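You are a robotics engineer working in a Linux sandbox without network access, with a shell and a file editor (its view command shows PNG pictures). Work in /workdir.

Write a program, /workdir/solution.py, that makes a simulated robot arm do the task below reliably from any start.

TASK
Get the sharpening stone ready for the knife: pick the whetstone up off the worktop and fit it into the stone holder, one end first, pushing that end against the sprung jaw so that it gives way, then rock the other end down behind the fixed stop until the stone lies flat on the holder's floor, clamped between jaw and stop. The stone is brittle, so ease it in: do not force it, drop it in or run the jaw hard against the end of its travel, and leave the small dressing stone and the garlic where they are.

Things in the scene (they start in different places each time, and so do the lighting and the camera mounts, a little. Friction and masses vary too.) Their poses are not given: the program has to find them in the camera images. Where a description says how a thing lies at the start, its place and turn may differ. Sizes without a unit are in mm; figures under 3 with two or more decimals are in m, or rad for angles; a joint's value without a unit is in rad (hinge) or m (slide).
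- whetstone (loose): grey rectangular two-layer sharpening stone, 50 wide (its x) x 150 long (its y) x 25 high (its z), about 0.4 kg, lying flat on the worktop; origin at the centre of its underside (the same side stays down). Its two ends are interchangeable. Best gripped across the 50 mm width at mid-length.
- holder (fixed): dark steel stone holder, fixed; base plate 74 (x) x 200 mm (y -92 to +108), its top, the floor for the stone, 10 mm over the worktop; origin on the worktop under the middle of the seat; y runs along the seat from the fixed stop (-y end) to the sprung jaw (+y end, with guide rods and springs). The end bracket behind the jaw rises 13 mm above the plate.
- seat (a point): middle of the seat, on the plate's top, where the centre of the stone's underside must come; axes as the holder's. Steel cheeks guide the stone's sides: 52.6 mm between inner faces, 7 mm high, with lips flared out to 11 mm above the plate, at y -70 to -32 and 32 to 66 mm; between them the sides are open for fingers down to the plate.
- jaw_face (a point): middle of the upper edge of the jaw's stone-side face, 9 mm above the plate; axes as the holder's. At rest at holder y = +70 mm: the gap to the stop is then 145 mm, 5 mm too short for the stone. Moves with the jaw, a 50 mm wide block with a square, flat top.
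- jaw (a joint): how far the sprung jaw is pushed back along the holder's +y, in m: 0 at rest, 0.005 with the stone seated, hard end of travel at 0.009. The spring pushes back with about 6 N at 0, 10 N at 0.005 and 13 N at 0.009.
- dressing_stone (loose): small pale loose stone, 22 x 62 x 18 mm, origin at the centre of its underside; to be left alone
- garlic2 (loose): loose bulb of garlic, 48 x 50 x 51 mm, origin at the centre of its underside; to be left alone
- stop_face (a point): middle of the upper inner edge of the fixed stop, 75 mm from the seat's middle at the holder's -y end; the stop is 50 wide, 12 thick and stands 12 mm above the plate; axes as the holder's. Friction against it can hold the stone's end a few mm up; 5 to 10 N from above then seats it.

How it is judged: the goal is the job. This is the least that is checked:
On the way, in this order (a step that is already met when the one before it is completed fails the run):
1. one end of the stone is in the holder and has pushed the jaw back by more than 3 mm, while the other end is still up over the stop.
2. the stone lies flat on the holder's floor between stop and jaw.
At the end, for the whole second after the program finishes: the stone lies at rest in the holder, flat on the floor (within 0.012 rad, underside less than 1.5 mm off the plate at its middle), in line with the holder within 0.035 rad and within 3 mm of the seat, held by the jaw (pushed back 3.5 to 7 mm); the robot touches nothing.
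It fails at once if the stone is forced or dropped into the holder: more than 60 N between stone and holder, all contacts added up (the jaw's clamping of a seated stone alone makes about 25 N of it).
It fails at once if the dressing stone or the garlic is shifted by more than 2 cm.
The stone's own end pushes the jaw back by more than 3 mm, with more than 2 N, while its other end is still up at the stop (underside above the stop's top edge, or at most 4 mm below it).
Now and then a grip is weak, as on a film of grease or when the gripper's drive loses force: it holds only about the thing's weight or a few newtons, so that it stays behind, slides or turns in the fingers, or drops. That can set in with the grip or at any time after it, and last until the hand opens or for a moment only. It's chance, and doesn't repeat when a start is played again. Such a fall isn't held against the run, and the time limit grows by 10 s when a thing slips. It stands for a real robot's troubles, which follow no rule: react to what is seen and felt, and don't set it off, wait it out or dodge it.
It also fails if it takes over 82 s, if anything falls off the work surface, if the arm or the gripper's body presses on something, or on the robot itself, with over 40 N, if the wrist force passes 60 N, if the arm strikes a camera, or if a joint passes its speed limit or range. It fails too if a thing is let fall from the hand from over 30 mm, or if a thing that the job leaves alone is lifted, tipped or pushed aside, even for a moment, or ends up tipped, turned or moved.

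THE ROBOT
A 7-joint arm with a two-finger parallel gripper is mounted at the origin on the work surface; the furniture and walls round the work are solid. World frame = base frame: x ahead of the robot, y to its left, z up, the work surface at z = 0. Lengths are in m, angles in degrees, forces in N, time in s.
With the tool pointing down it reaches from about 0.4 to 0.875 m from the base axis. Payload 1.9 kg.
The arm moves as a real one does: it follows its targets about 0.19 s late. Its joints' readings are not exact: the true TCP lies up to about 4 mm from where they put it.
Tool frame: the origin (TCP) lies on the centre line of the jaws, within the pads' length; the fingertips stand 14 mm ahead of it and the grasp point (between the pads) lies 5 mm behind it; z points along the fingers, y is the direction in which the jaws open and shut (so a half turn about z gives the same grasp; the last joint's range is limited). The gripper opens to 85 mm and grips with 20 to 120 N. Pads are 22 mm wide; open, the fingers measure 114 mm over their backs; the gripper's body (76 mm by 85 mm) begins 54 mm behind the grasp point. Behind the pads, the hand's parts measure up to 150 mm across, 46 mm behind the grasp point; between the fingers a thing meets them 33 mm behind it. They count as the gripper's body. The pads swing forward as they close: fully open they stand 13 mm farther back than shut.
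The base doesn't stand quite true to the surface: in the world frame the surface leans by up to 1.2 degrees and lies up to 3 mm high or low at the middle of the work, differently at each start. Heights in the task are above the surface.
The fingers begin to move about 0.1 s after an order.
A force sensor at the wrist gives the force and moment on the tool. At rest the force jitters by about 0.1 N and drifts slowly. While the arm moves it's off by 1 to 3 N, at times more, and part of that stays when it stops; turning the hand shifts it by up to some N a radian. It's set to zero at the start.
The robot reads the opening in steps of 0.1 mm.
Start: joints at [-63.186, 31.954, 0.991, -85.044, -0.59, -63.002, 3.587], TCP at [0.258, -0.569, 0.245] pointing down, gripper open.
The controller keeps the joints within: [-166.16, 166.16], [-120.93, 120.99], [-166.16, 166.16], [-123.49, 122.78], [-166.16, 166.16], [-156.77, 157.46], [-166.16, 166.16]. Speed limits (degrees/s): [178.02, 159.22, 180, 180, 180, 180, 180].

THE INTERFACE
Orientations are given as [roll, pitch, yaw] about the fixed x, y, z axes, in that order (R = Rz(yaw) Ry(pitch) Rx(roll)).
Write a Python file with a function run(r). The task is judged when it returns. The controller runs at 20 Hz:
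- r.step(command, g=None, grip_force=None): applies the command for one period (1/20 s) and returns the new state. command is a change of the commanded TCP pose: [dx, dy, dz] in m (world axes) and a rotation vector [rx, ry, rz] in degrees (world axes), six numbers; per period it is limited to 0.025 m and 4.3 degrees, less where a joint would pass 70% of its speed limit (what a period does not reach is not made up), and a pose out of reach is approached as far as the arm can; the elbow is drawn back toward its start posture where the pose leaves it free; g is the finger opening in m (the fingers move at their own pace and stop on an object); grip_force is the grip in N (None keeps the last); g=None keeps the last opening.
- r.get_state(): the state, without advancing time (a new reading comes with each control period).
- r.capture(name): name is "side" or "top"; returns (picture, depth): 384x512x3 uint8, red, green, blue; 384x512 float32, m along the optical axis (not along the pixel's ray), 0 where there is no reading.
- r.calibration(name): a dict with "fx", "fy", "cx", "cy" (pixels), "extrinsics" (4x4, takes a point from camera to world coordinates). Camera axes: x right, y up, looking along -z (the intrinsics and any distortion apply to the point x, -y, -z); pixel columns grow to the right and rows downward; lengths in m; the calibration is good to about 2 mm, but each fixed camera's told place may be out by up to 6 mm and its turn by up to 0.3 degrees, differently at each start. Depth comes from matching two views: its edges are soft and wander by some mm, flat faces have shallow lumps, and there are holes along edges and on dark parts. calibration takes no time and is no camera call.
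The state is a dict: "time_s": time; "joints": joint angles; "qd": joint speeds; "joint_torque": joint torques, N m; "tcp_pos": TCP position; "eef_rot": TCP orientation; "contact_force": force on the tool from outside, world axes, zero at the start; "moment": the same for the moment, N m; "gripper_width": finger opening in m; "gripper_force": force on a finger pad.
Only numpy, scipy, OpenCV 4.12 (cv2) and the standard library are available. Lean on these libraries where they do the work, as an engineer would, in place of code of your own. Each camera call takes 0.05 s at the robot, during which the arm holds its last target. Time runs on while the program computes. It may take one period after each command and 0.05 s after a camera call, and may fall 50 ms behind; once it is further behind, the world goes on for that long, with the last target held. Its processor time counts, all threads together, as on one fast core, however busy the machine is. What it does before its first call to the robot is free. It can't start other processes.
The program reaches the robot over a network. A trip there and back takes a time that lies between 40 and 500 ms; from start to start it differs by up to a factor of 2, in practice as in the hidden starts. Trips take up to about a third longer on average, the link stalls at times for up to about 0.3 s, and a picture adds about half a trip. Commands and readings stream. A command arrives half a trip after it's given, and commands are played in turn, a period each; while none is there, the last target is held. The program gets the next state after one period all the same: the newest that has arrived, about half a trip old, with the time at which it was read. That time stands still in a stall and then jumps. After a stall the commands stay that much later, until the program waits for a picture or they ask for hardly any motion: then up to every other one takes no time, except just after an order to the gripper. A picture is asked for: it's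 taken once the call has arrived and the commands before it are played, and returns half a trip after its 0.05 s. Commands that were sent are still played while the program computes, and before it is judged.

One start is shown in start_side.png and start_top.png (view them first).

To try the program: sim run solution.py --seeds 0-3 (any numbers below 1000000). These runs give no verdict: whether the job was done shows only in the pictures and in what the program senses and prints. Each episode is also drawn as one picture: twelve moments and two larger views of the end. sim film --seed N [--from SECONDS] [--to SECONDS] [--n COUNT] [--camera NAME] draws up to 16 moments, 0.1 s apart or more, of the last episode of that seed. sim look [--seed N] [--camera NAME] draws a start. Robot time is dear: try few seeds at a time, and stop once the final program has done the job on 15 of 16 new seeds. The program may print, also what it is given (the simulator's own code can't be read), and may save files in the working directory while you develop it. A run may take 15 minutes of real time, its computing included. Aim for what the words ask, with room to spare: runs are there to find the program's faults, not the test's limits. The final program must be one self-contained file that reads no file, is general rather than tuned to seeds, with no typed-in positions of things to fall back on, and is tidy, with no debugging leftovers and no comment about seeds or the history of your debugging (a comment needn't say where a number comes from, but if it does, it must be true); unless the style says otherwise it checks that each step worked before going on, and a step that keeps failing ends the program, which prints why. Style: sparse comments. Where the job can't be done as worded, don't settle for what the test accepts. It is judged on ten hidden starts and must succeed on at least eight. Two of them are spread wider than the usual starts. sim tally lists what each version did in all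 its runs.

View /workdir/start_side.png

View /workdir/start_top.png

```bash
cd /workdir; ls -la; sim --help; sim run --help; nproc; python3 -c "import matplotlib; print(matplotlib.__version__)"; python3 -V
```

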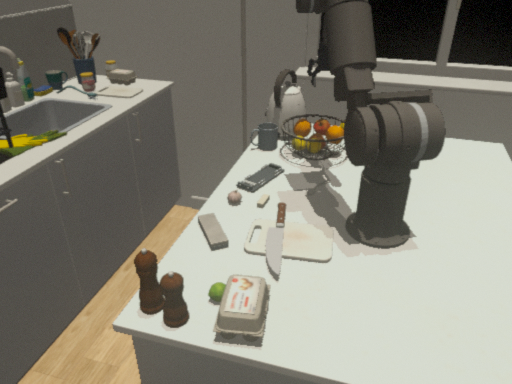

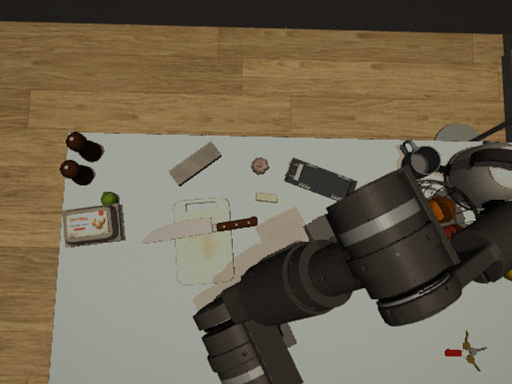

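```text
total 604
drwxr-xr-x  3 agent agent   4096 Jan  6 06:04 .
drwxr-xr-x 23 root  root    4096 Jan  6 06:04 ..
drwxr-xr-x  2 agent agent   4096 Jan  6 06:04 pics
-rw-r--r--  1 agent agent 293764 Jan  1  1970 start_side.png
-rw-r--r--  1 agent agent 308306 Jan  1  1970 start_top.png
usage: sim [-h] {run,look,film,tally} ...

positional arguments:
  {run,look,film,tally}

options:
  -h, --help            show this help message and exit
usage: sim run [-h] [--seeds SEEDS] [--film] program

positional arguments:
  program

options:
  -h, --help     show this help message and exit
  --seeds SEEDS
  --film
4
Python 3.13.15
Traceback (most recent call last):
  File "<string>", line 1, in <module>
    import matplotlib; print(matplotlib.__version__)
    ^^^^^^^^^^^^^^^^^
ModuleNotFoundError: No module named 'matplotlib'
```

```bash
cd /workdir; sim look --help; sim film --help; for s in 0 1 2 3 4 5; do sim look --seed $s; done; ls pics; sim tally
```

```text
usage: sim look [-h] [--seed SEED] [--camera CAMERA]

options:
  -h, --help       show this help message and exit
  --seed SEED
  --camera CAMERA
usage: sim film [-h] [--seed SEED] [--from START] [--to STOP] [--n N]
                [--camera CAMERA]

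options:
  -h, --help       show this help message and exit
  --seed SEED
  --from START
  --to STOP
  --n N
  --camera CAMERA
picture: /workdir/pics/look_1.png
picture: /workdir/pics/look_2.png
picture: /workdir/pics/look_3.png
picture: /workdir/pics/look_4.png
picture: /workdir/pics/look_5.png
picture: /workdir/pics/look_6.png
look_1.png
look_2.png
look_3.png
look_4.png
look_5.png
look_6.png
no runs yet
```

```bash
cd /workdir; python3 -c "
import cv2,numpy as np
ims=[cv2.imread(f'pics/look_{i}.png') for i in range(1,7)]
print(ims[0].shape)
cv2.imwrite('m.png',np.vstack([np.hstack(ims[i:i+2]) for i in (0,2,4)]))
"
```

View /workdir/m.png

```text
(384, 512, 3)
```

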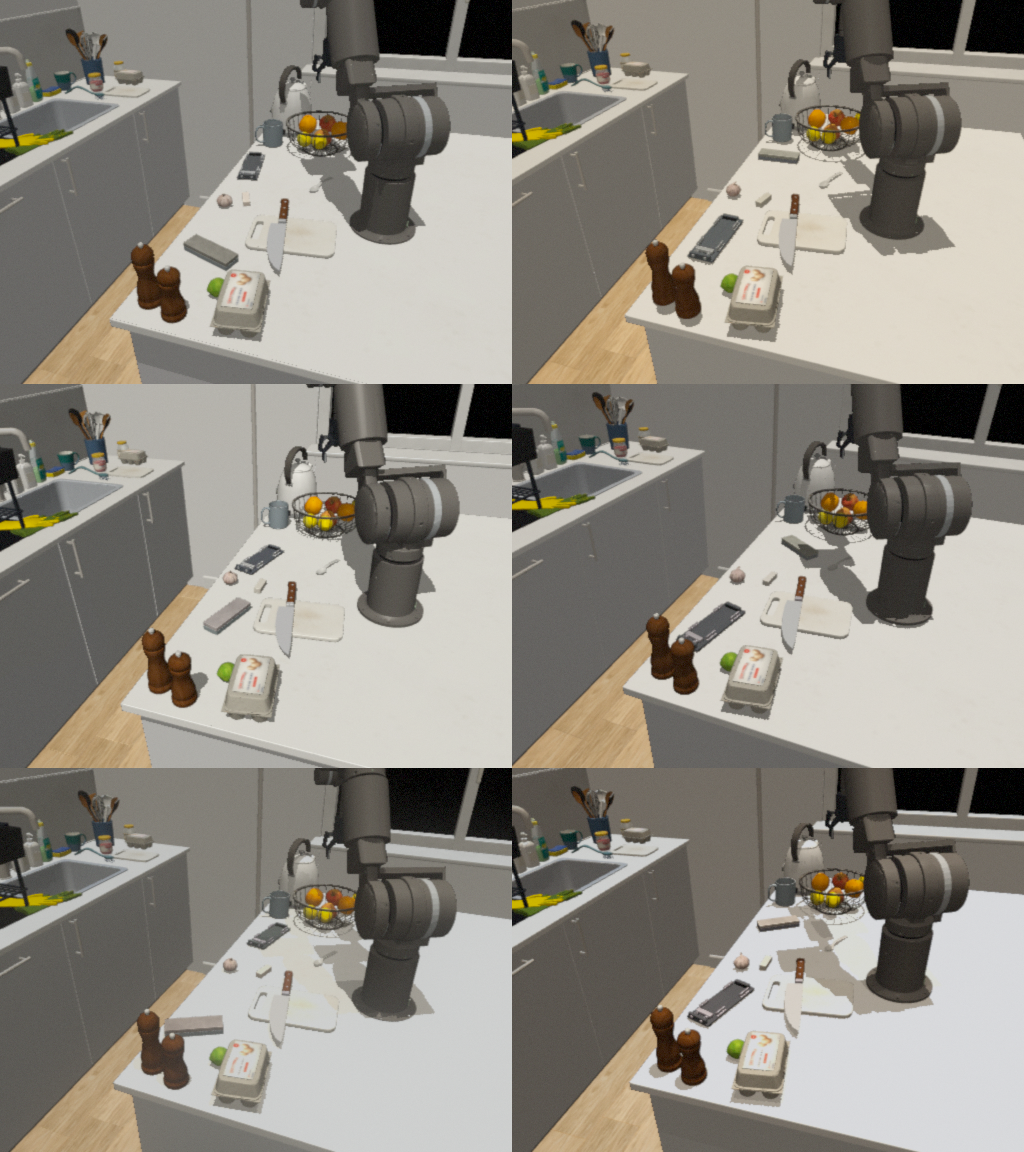

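```bash
cd /workdir; mkdir -p d; cat > cap.py <<'E'
import numpy as np, pickle, time
def run(r):
    out={'s':r.get_state()}
    print(out['s'])
    for n in ('top','side'):
        out[n+'_cal']=r.calibration(n); print(out[n+'_cal'])
        out[n]=[]
        for i in range(3):
            out[n].append(r.capture(n)); print(r.get_state()['time_s'])
    pickle.dump(out,open('d/cap_%d.pkl'%int(time.time()*1000),'wb'))
E
sim run cap.py --seeds 0-1; ls d; for s in 0 1 2 3 4 5; do sim look --seed $s --camera top; done
```

```text
seed 0: ran (2.48 s)
  peaks (forces smoothed over 0.04 s; joint_speed as a share of its limit): {'wrist_N': 0.02, 'joint_speed': 0.0}
  printed:
    {'time_s': 0.0, 'joints': array([-63.18531876,  32.02072574,   0.99681795, -85.07449977,
            -0.58479175, -63.00294985,   3.58692546]), 'qd': array([-0.03696849, -0.01622638, -0.03012949,  0.00761205,  0.00639533,
            0.04725241,  0.03102868]), 'joint_torque': array([-3.62579492e-01, -5.00539053e+01, -2.45800477e+00,  1.51232311e+01,
           -7.30750812e-01,  3.63921079e-02,  2.74888218e-02]), 'tcp_pos': array([ 0.25752447, -0.56913672,  0.24440967]), 'eef_rot': array([-1.79997948e+02,  9.33415831e-02, -6.56598510e+01]), 'contact_force': array([0., 0., 0.]), 'moment': array([-0.00177949, -0.00115104, -0.00267663]), 'gripper_force': 0.0, 'gripper_width': 0.085405}
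    {'fx': 478.89528429938133, 'fy': 478.89528429938133, 'cx': 257.1565040279085, 'cy': 189.09868043394997, 'extrinsics': array([[ 2.61724821e-03,  9.88054122e-01, -1.54085050e-01,
             1.99099673e-01],
           [-9.99956716e-01,  1.21015623e-03, -9.22500318e-03,
            -4.77498991e-03],
           [-8.92833543e-03,  1.54102525e-01,  9.88014523e-01,
             1.34921617e+00],
           [ 0.00000000e+00,  0.00000000e+00,  0.00000000e+00,
             1.00000000e+00]])}
    0.1417
    0.3667
    0.5667
    {'fx': 427.6155449278075, 'fy': 427.6155449278075, 'cx': 257.2311230918861, 'cy': 186.67213072354187, 'extrinsics': array([[-0.95194297,  0.13998608, -0.27241235,  0.01910963],
           [-0.30589273, -0.47899617,  0.82279542,  1.07534412],
           [-0.01530456,  0.86658327,  0.49879776,  0.71326877],
           [ 0.        ,  0.        ,  0.        ,  1.        ]])}
    0.7167
    0.9333
    1.125
seed 1: ran (2.15 s)
  peaks (forces smoothed over 0.04 s; joint_speed as a share of its limit): {'wrist_N': 0.08, 'joint_speed': 0.0}
  printed:
    {'time_s': 0.0, 'joints': array([-63.1870109 ,  32.02054945,   0.995888  , -85.07456146,
            -0.58508125, -63.00252849,   3.58665798]), 'qd': array([-3.06095332e-02, -1.49624430e-02,  3.08466919e-02, -3.52188055e-04,
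            3.05853712e-02,  6.79947278e-02, -4.87248872e-05]), 'joint_torque': array([ 6.94632194e-01, -7.71096962e+01, -2.09693132e+00,  1.51224482e+01,
           -6.62101362e-01,  3.94849547e-02,  2.70533454e-02]), 'tcp_pos': array([ 0.25749857, -0.56914944,  0.24441245]), 'eef_rot': array([-1.79998667e+02,  9.27690761e-02, -6.56619329e+01]), 'contact_force': array([0., 0., 0.]), 'moment': array([ 0.00264132, -0.00604323,  0.00178795]), 'gripper_force': 0.0, 'gripper_width': 0.085405}
    {'fx': 478.89528429938133, 'fy': 478.89528429938133, 'cx': 257.1565040279085, 'cy': 189.09868043394997, 'extrinsics': array([[-1.90759411e-02,  9.93337617e-01, -1.13650726e-01,
             2.20654289e-01],
           [-9.99802212e-01, -1.83124335e-02,  7.75832318e-03,
             1.02398689e-03],
           [ 5.62541288e-03,  1.13776245e-01,  9.93490473e-01,
             1.34474067e+00],
           [ 0.00000000e+00,  0.00000000e+00,  0.00000000e+00,
             1.00000000e+00]])}
    0.1083
    0.2417
    0.3917
    {'fx': 427.6155449278075, 'fy': 427.6155449278075, 'cx': 257.2311230918861, 'cy': 186.67213072354187, 'extrinsics': array([[-0.95711616,  0.15544295, -0.24447117,  0.04844039],
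           [-0.289539  , -0.48473909,  0.82534549,  1.08900129],
           [ 0.0097894 ,  0.86073544,  0.50895841,  0.72599967],
           [ 0.        ,  0.        ,  0.        ,  1.        ]])}
    0.5333
    0.6917
    0.8167
2 run
cap_1799215534346.pkl
cap_1799215534353.pkl
picture: /workdir/pics/look_7.png
picture: /workdir/pics/look_8.png
picture: /workdir/pics/look_9.png
picture: /workdir/pics/look_10.png
picture: /workdir/pics/look_11.png
picture: /workdir/pics/look_12.png
```

```bash
cd /workdir; python3 -c "
import cv2,numpy as np
ims=[cv2.imread(f'pics/look_{i}.png') for i in range(7,13)]
cv2.imwrite('m.png',np.vstack([np.hstack(ims[i:i+2]) for i in (0,2,4)]))
"
cat > v.py <<'E'
import pickle,glob,numpy as np,cv2
def cloud(d,c):
    v,u=np.mgrid[:384,:512]
    P=np.stack([(u-c['cx'])/c['fx']*d,-(v-c['cy'])/c['fy']*d,-d],-1)
    T=c['extrinsics']; return P@T[:3,:3].T+T[:3,3]
if __name__=='__main__':
  rows=[]
  for f in sorted(glob.glob('d/cap*')):
    o=pickle.load(open(f,'rb'))
    for n,sl in (('top',np.s_[110:240,130:420]),('side',np.s_[140:270,100:390])):
        im,d=o[n][0]; P=cloud(d,o[n+'_cal'])
        h=cv2.applyColorMap(np.clip((P[...,2]+.015)/.06*255,0,255).astype('u1'),cv2.COLORMAP_TURBO); h[d==0]=0
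        rows.append(cv2.resize(np.hstack([im[sl][...,::-1],h[sl]]),None,fx=3,fy=3,interpolation=0))
        d2=o[n][1][1]; m=(d>0)&(d2>0); print(np.median(abs(d-d2)[m]), np.std(im.astype(float)-o[n][1][0]))
  cv2.imwrite('m2.png',np.vstack(rows))
E
python3 v.py
```

View /workdir/m.png

View /workdir/m2.png

```text
0.0036979914 2.796395321114002
0.0035178065 2.3565271484194072
0.0035575628 3.1061266803576784
0.0035669804 2.3301005874337757
```

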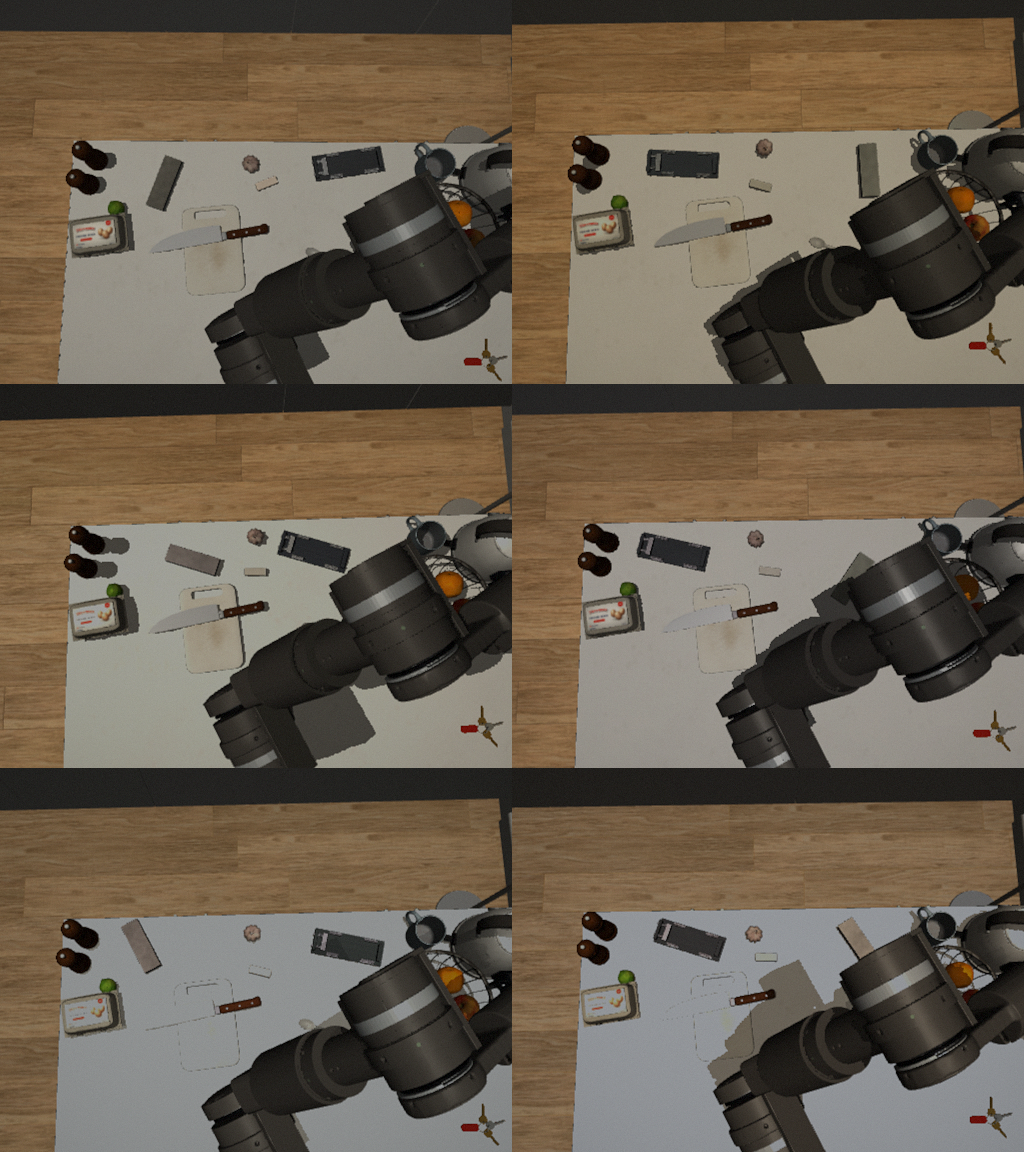

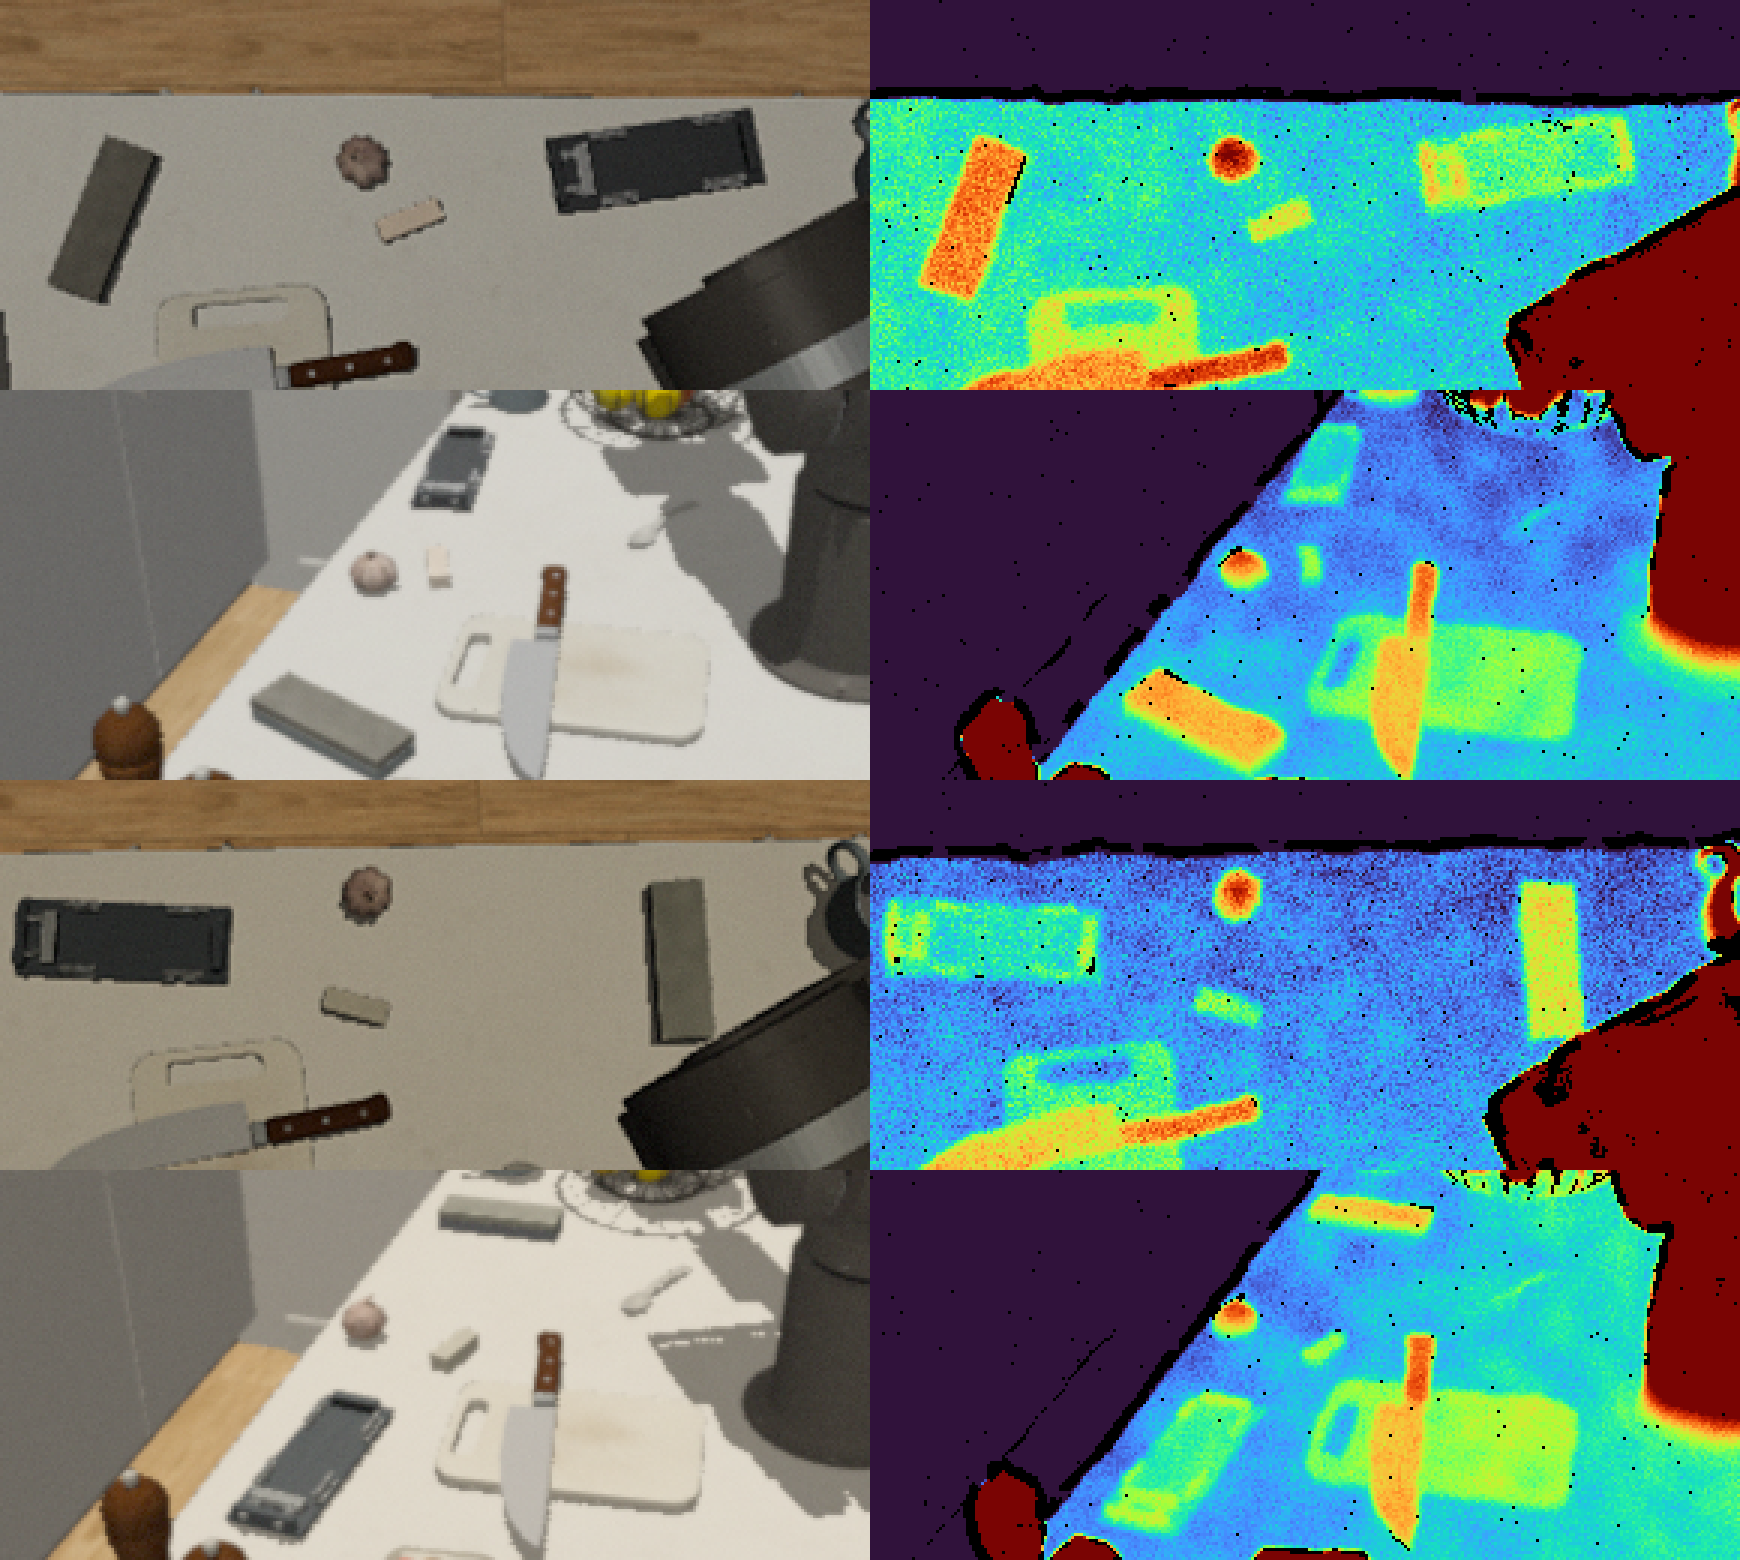

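```bash
cd /workdir; cat > v2.py <<'E'
from v import *
rows=[]
fs=sorted(glob.glob('d/cap*'))
for f,n,sl in ((fs[0],'top',np.s_[138:188,305:395]),(fs[1],'top',np.s_[138:188,125:215]),(fs[0],'side',np.s_[142:192,210:300]),(fs[1],'side',np.s_[212:262,160:250])):
    o=pickle.load(open(f,'rb'))
    im=np.mean([a[0] for a in o[n]],0); D=np.array([a[1] for a in o[n]]); D[D==0]=np.nan; d=np.nan_to_num(np.nanmean(D,0)); P=cloud(d,o[n+'_cal'])
    z=P[...,2]-np.median(P[sl][...,2])
    h=cv2.applyColorMap(np.clip((z+.015)/.04*255,0,255).astype('u1'),cv2.COLORMAP_TURBO); h[d==0]=0
    im=(255*(im/255)**.6).astype('u1')
    rows.append(cv2.resize(np.hstack([im[sl][...,::-1],h[sl]]),None,fx=9,fy=9,interpolation=0))
    print(np.unique(np.round(np.diff(np.unique(o[n][0][1][sl])),5))[:8])
cv2.imwrite('m2.png',np.vstack(rows))
E
python3 v2.py 2>/dev/null
```

View /workdir/m2.png

```text
[0.e+00 1.e-05 2.e-05 3.e-05 4.e-05 5.e-05 6.e-05 7.e-05]
[0.e+00 1.e-05 2.e-05 3.e-05 4.e-05 5.e-05 6.e-05 7.e-05]
[0.e+00 1.e-05 2.e-05 3.e-05 4.e-05 5.e-05 6.e-05 7.e-05]
[0.e+00 1.e-05 2.e-05 3.e-05 4.e-05 5.e-05 6.e-05 7.e-05]
```

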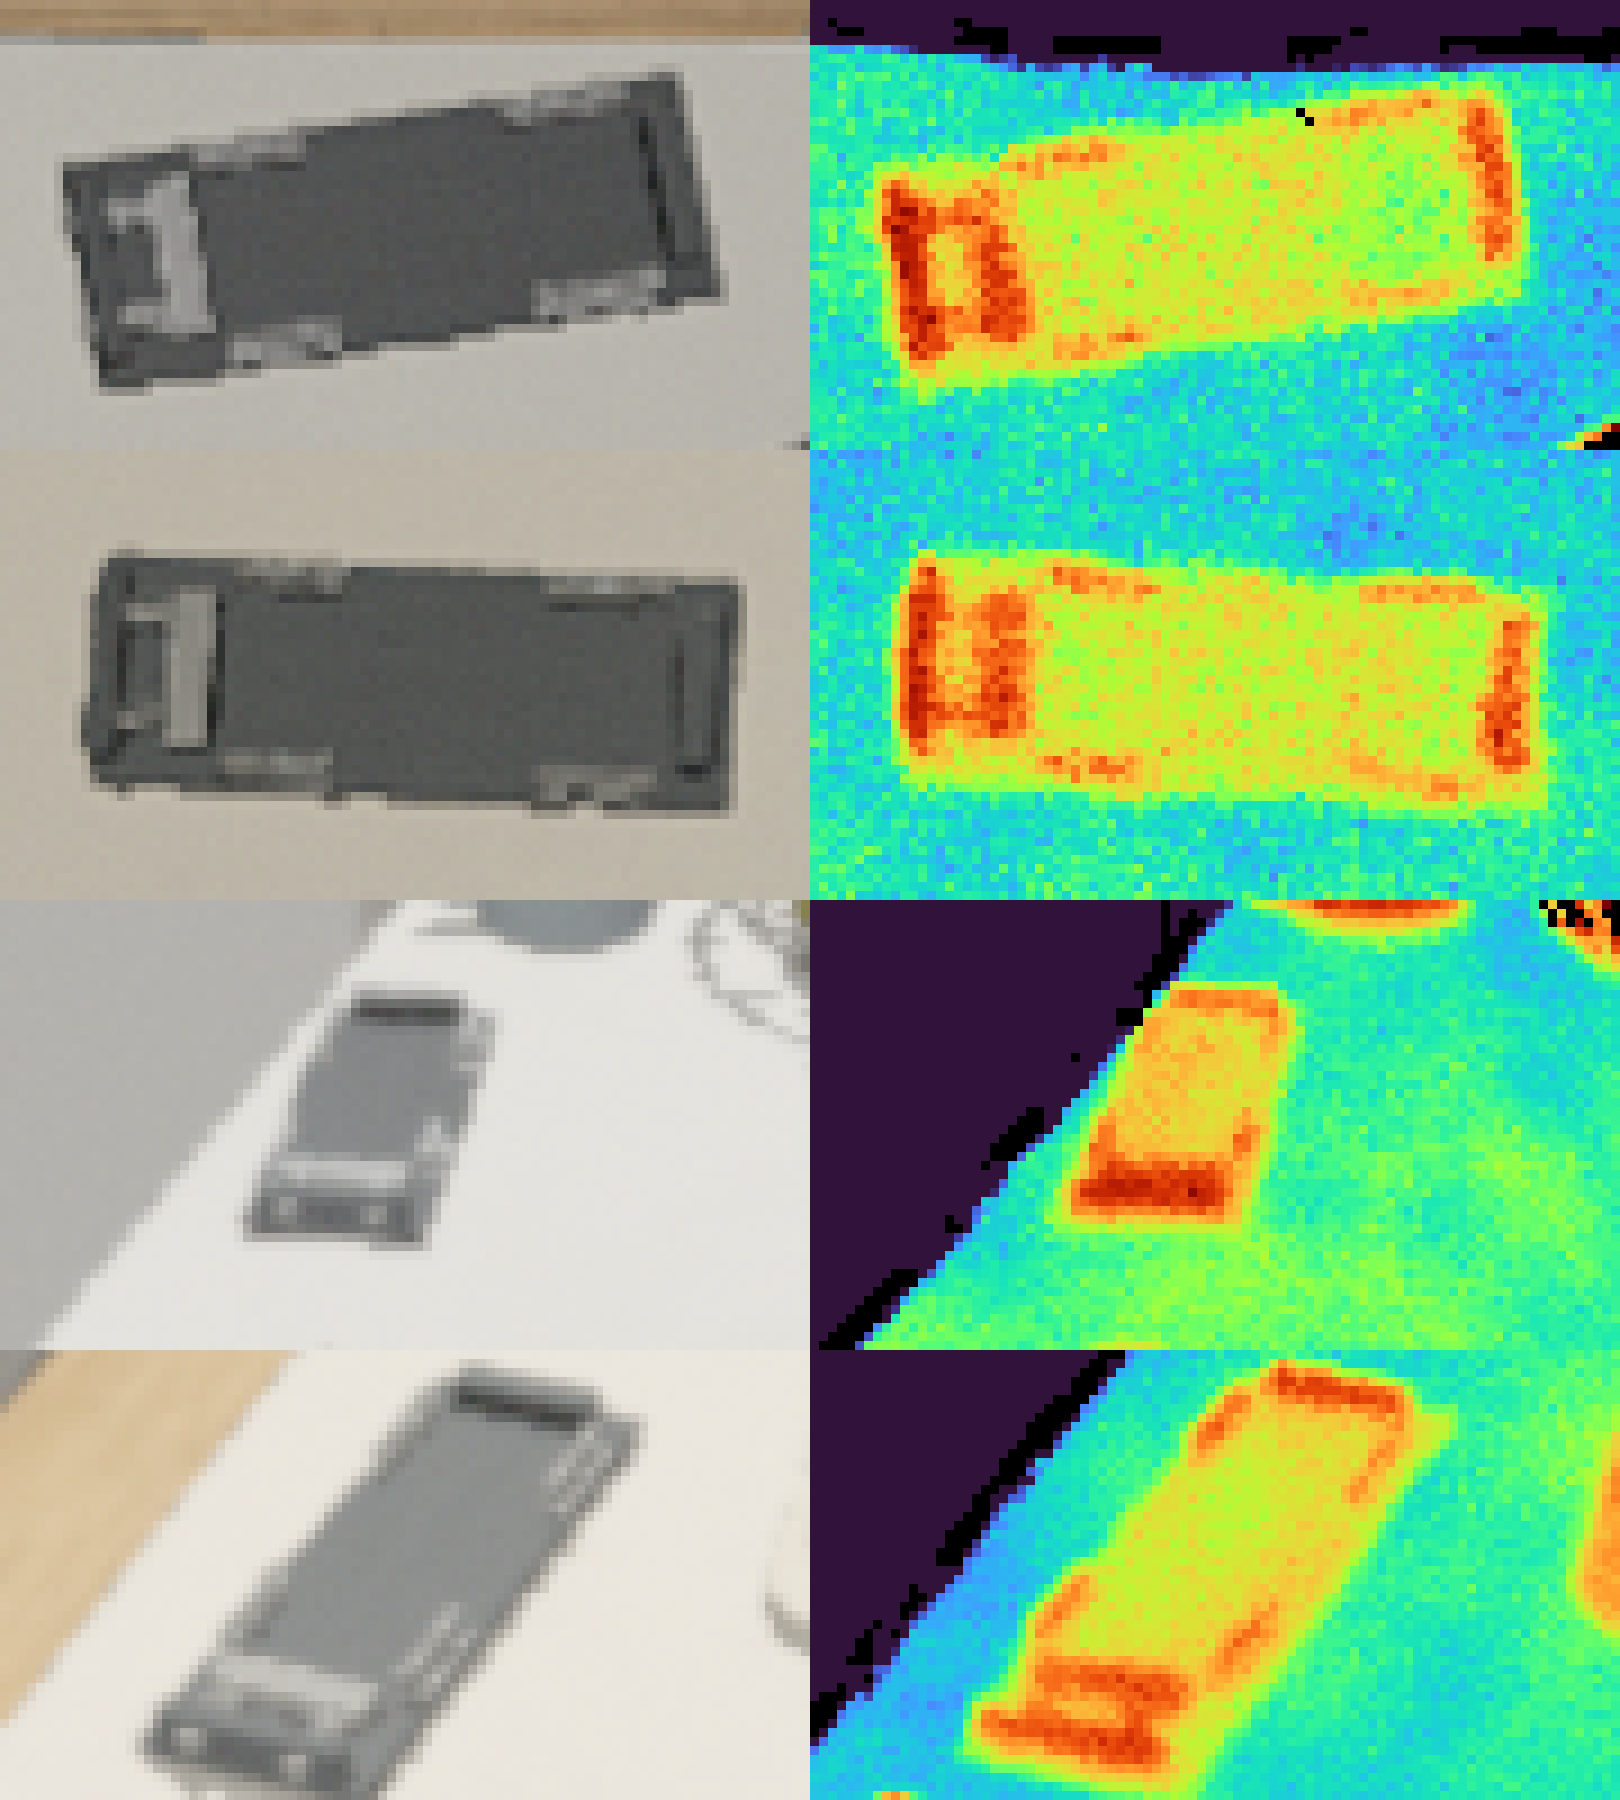

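```bash
cd /workdir; cat > v3.py <<'E'
from v import *
rows=[]
for f in sorted(glob.glob('d/cap*')):
    o=pickle.load(open(f,'rb')); row=[]
    for n in ('top','side'):
        D=np.array([a[1] for a in o[n]]); D[D==0]=np.nan; d=np.nanmean(D,0); P=cloud(d,o[n+'_cal']).reshape(-1,3)
        for box in ((.25,.75,.45),(-.2,.75,.7)):
            Q=P[(P[:,0]>box[0])&(P[:,0]<box[1])&(abs(P[:,1])<box[2])&(abs(P[:,2])<.03)]
            A=np.c_[Q[:,0]-.5,Q[:,1],np.ones(len(Q))]; k=np.ones(len(Q),bool)
            for t in (.012,.008,.005,.004,.004,.004):
                c=np.linalg.lstsq(A[k],Q[k,2],rcond=None)[0]; k=abs(A@c-Q[:,2])<t
            print(n,np.degrees(c[:2]),c[2]*1e3)
        P=P[np.isfinite(P[:,2])]; h=P[:,2]-(P[:,0]-.5)*c[0]-P[:,1]*c[1]-c[2]
        i=((.8-P[:,0])/.004).astype(int); j=((.9-P[:,1])/.004).astype(int); m=(i>=0)&(i<250)&(j>=0)&(j<450)
        H=np.full((250,450),-1.); np.maximum.at(H,(i[m],j[m]),h[m])
        a=cv2.applyColorMap(np.clip(H/.3*255,0,255).astype('u1'),cv2.COLORMAP_TURBO); a[H<-.1]=0
        row.append(cv2.resize(a,None,fx=2,fy=2,interpolation=0))
    rows.append(np.hstack(row))
cv2.imwrite('m2.png',np.vstack(rows))
E
python3 v3.py 2>/dev/null
```

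View /workdir/m2.png

```text
top [-0.03162017  0.65592284] 2.78624339962319
top [-0.09895083  0.64739877] 2.763026625835033
side [-0.24307796  0.70828749] -4.031097025770584
side [-0.28056065  0.73959887] -4.136887277195516
top [-1.15864904  0.18546512] -6.658958476777313
top [-1.06960262  0.14810418] -6.467373035747323
side [-1.19501975 -0.10345999] -3.48601916799636
side [-1.05645828 -0.15372153] -3.1063951860665147
```

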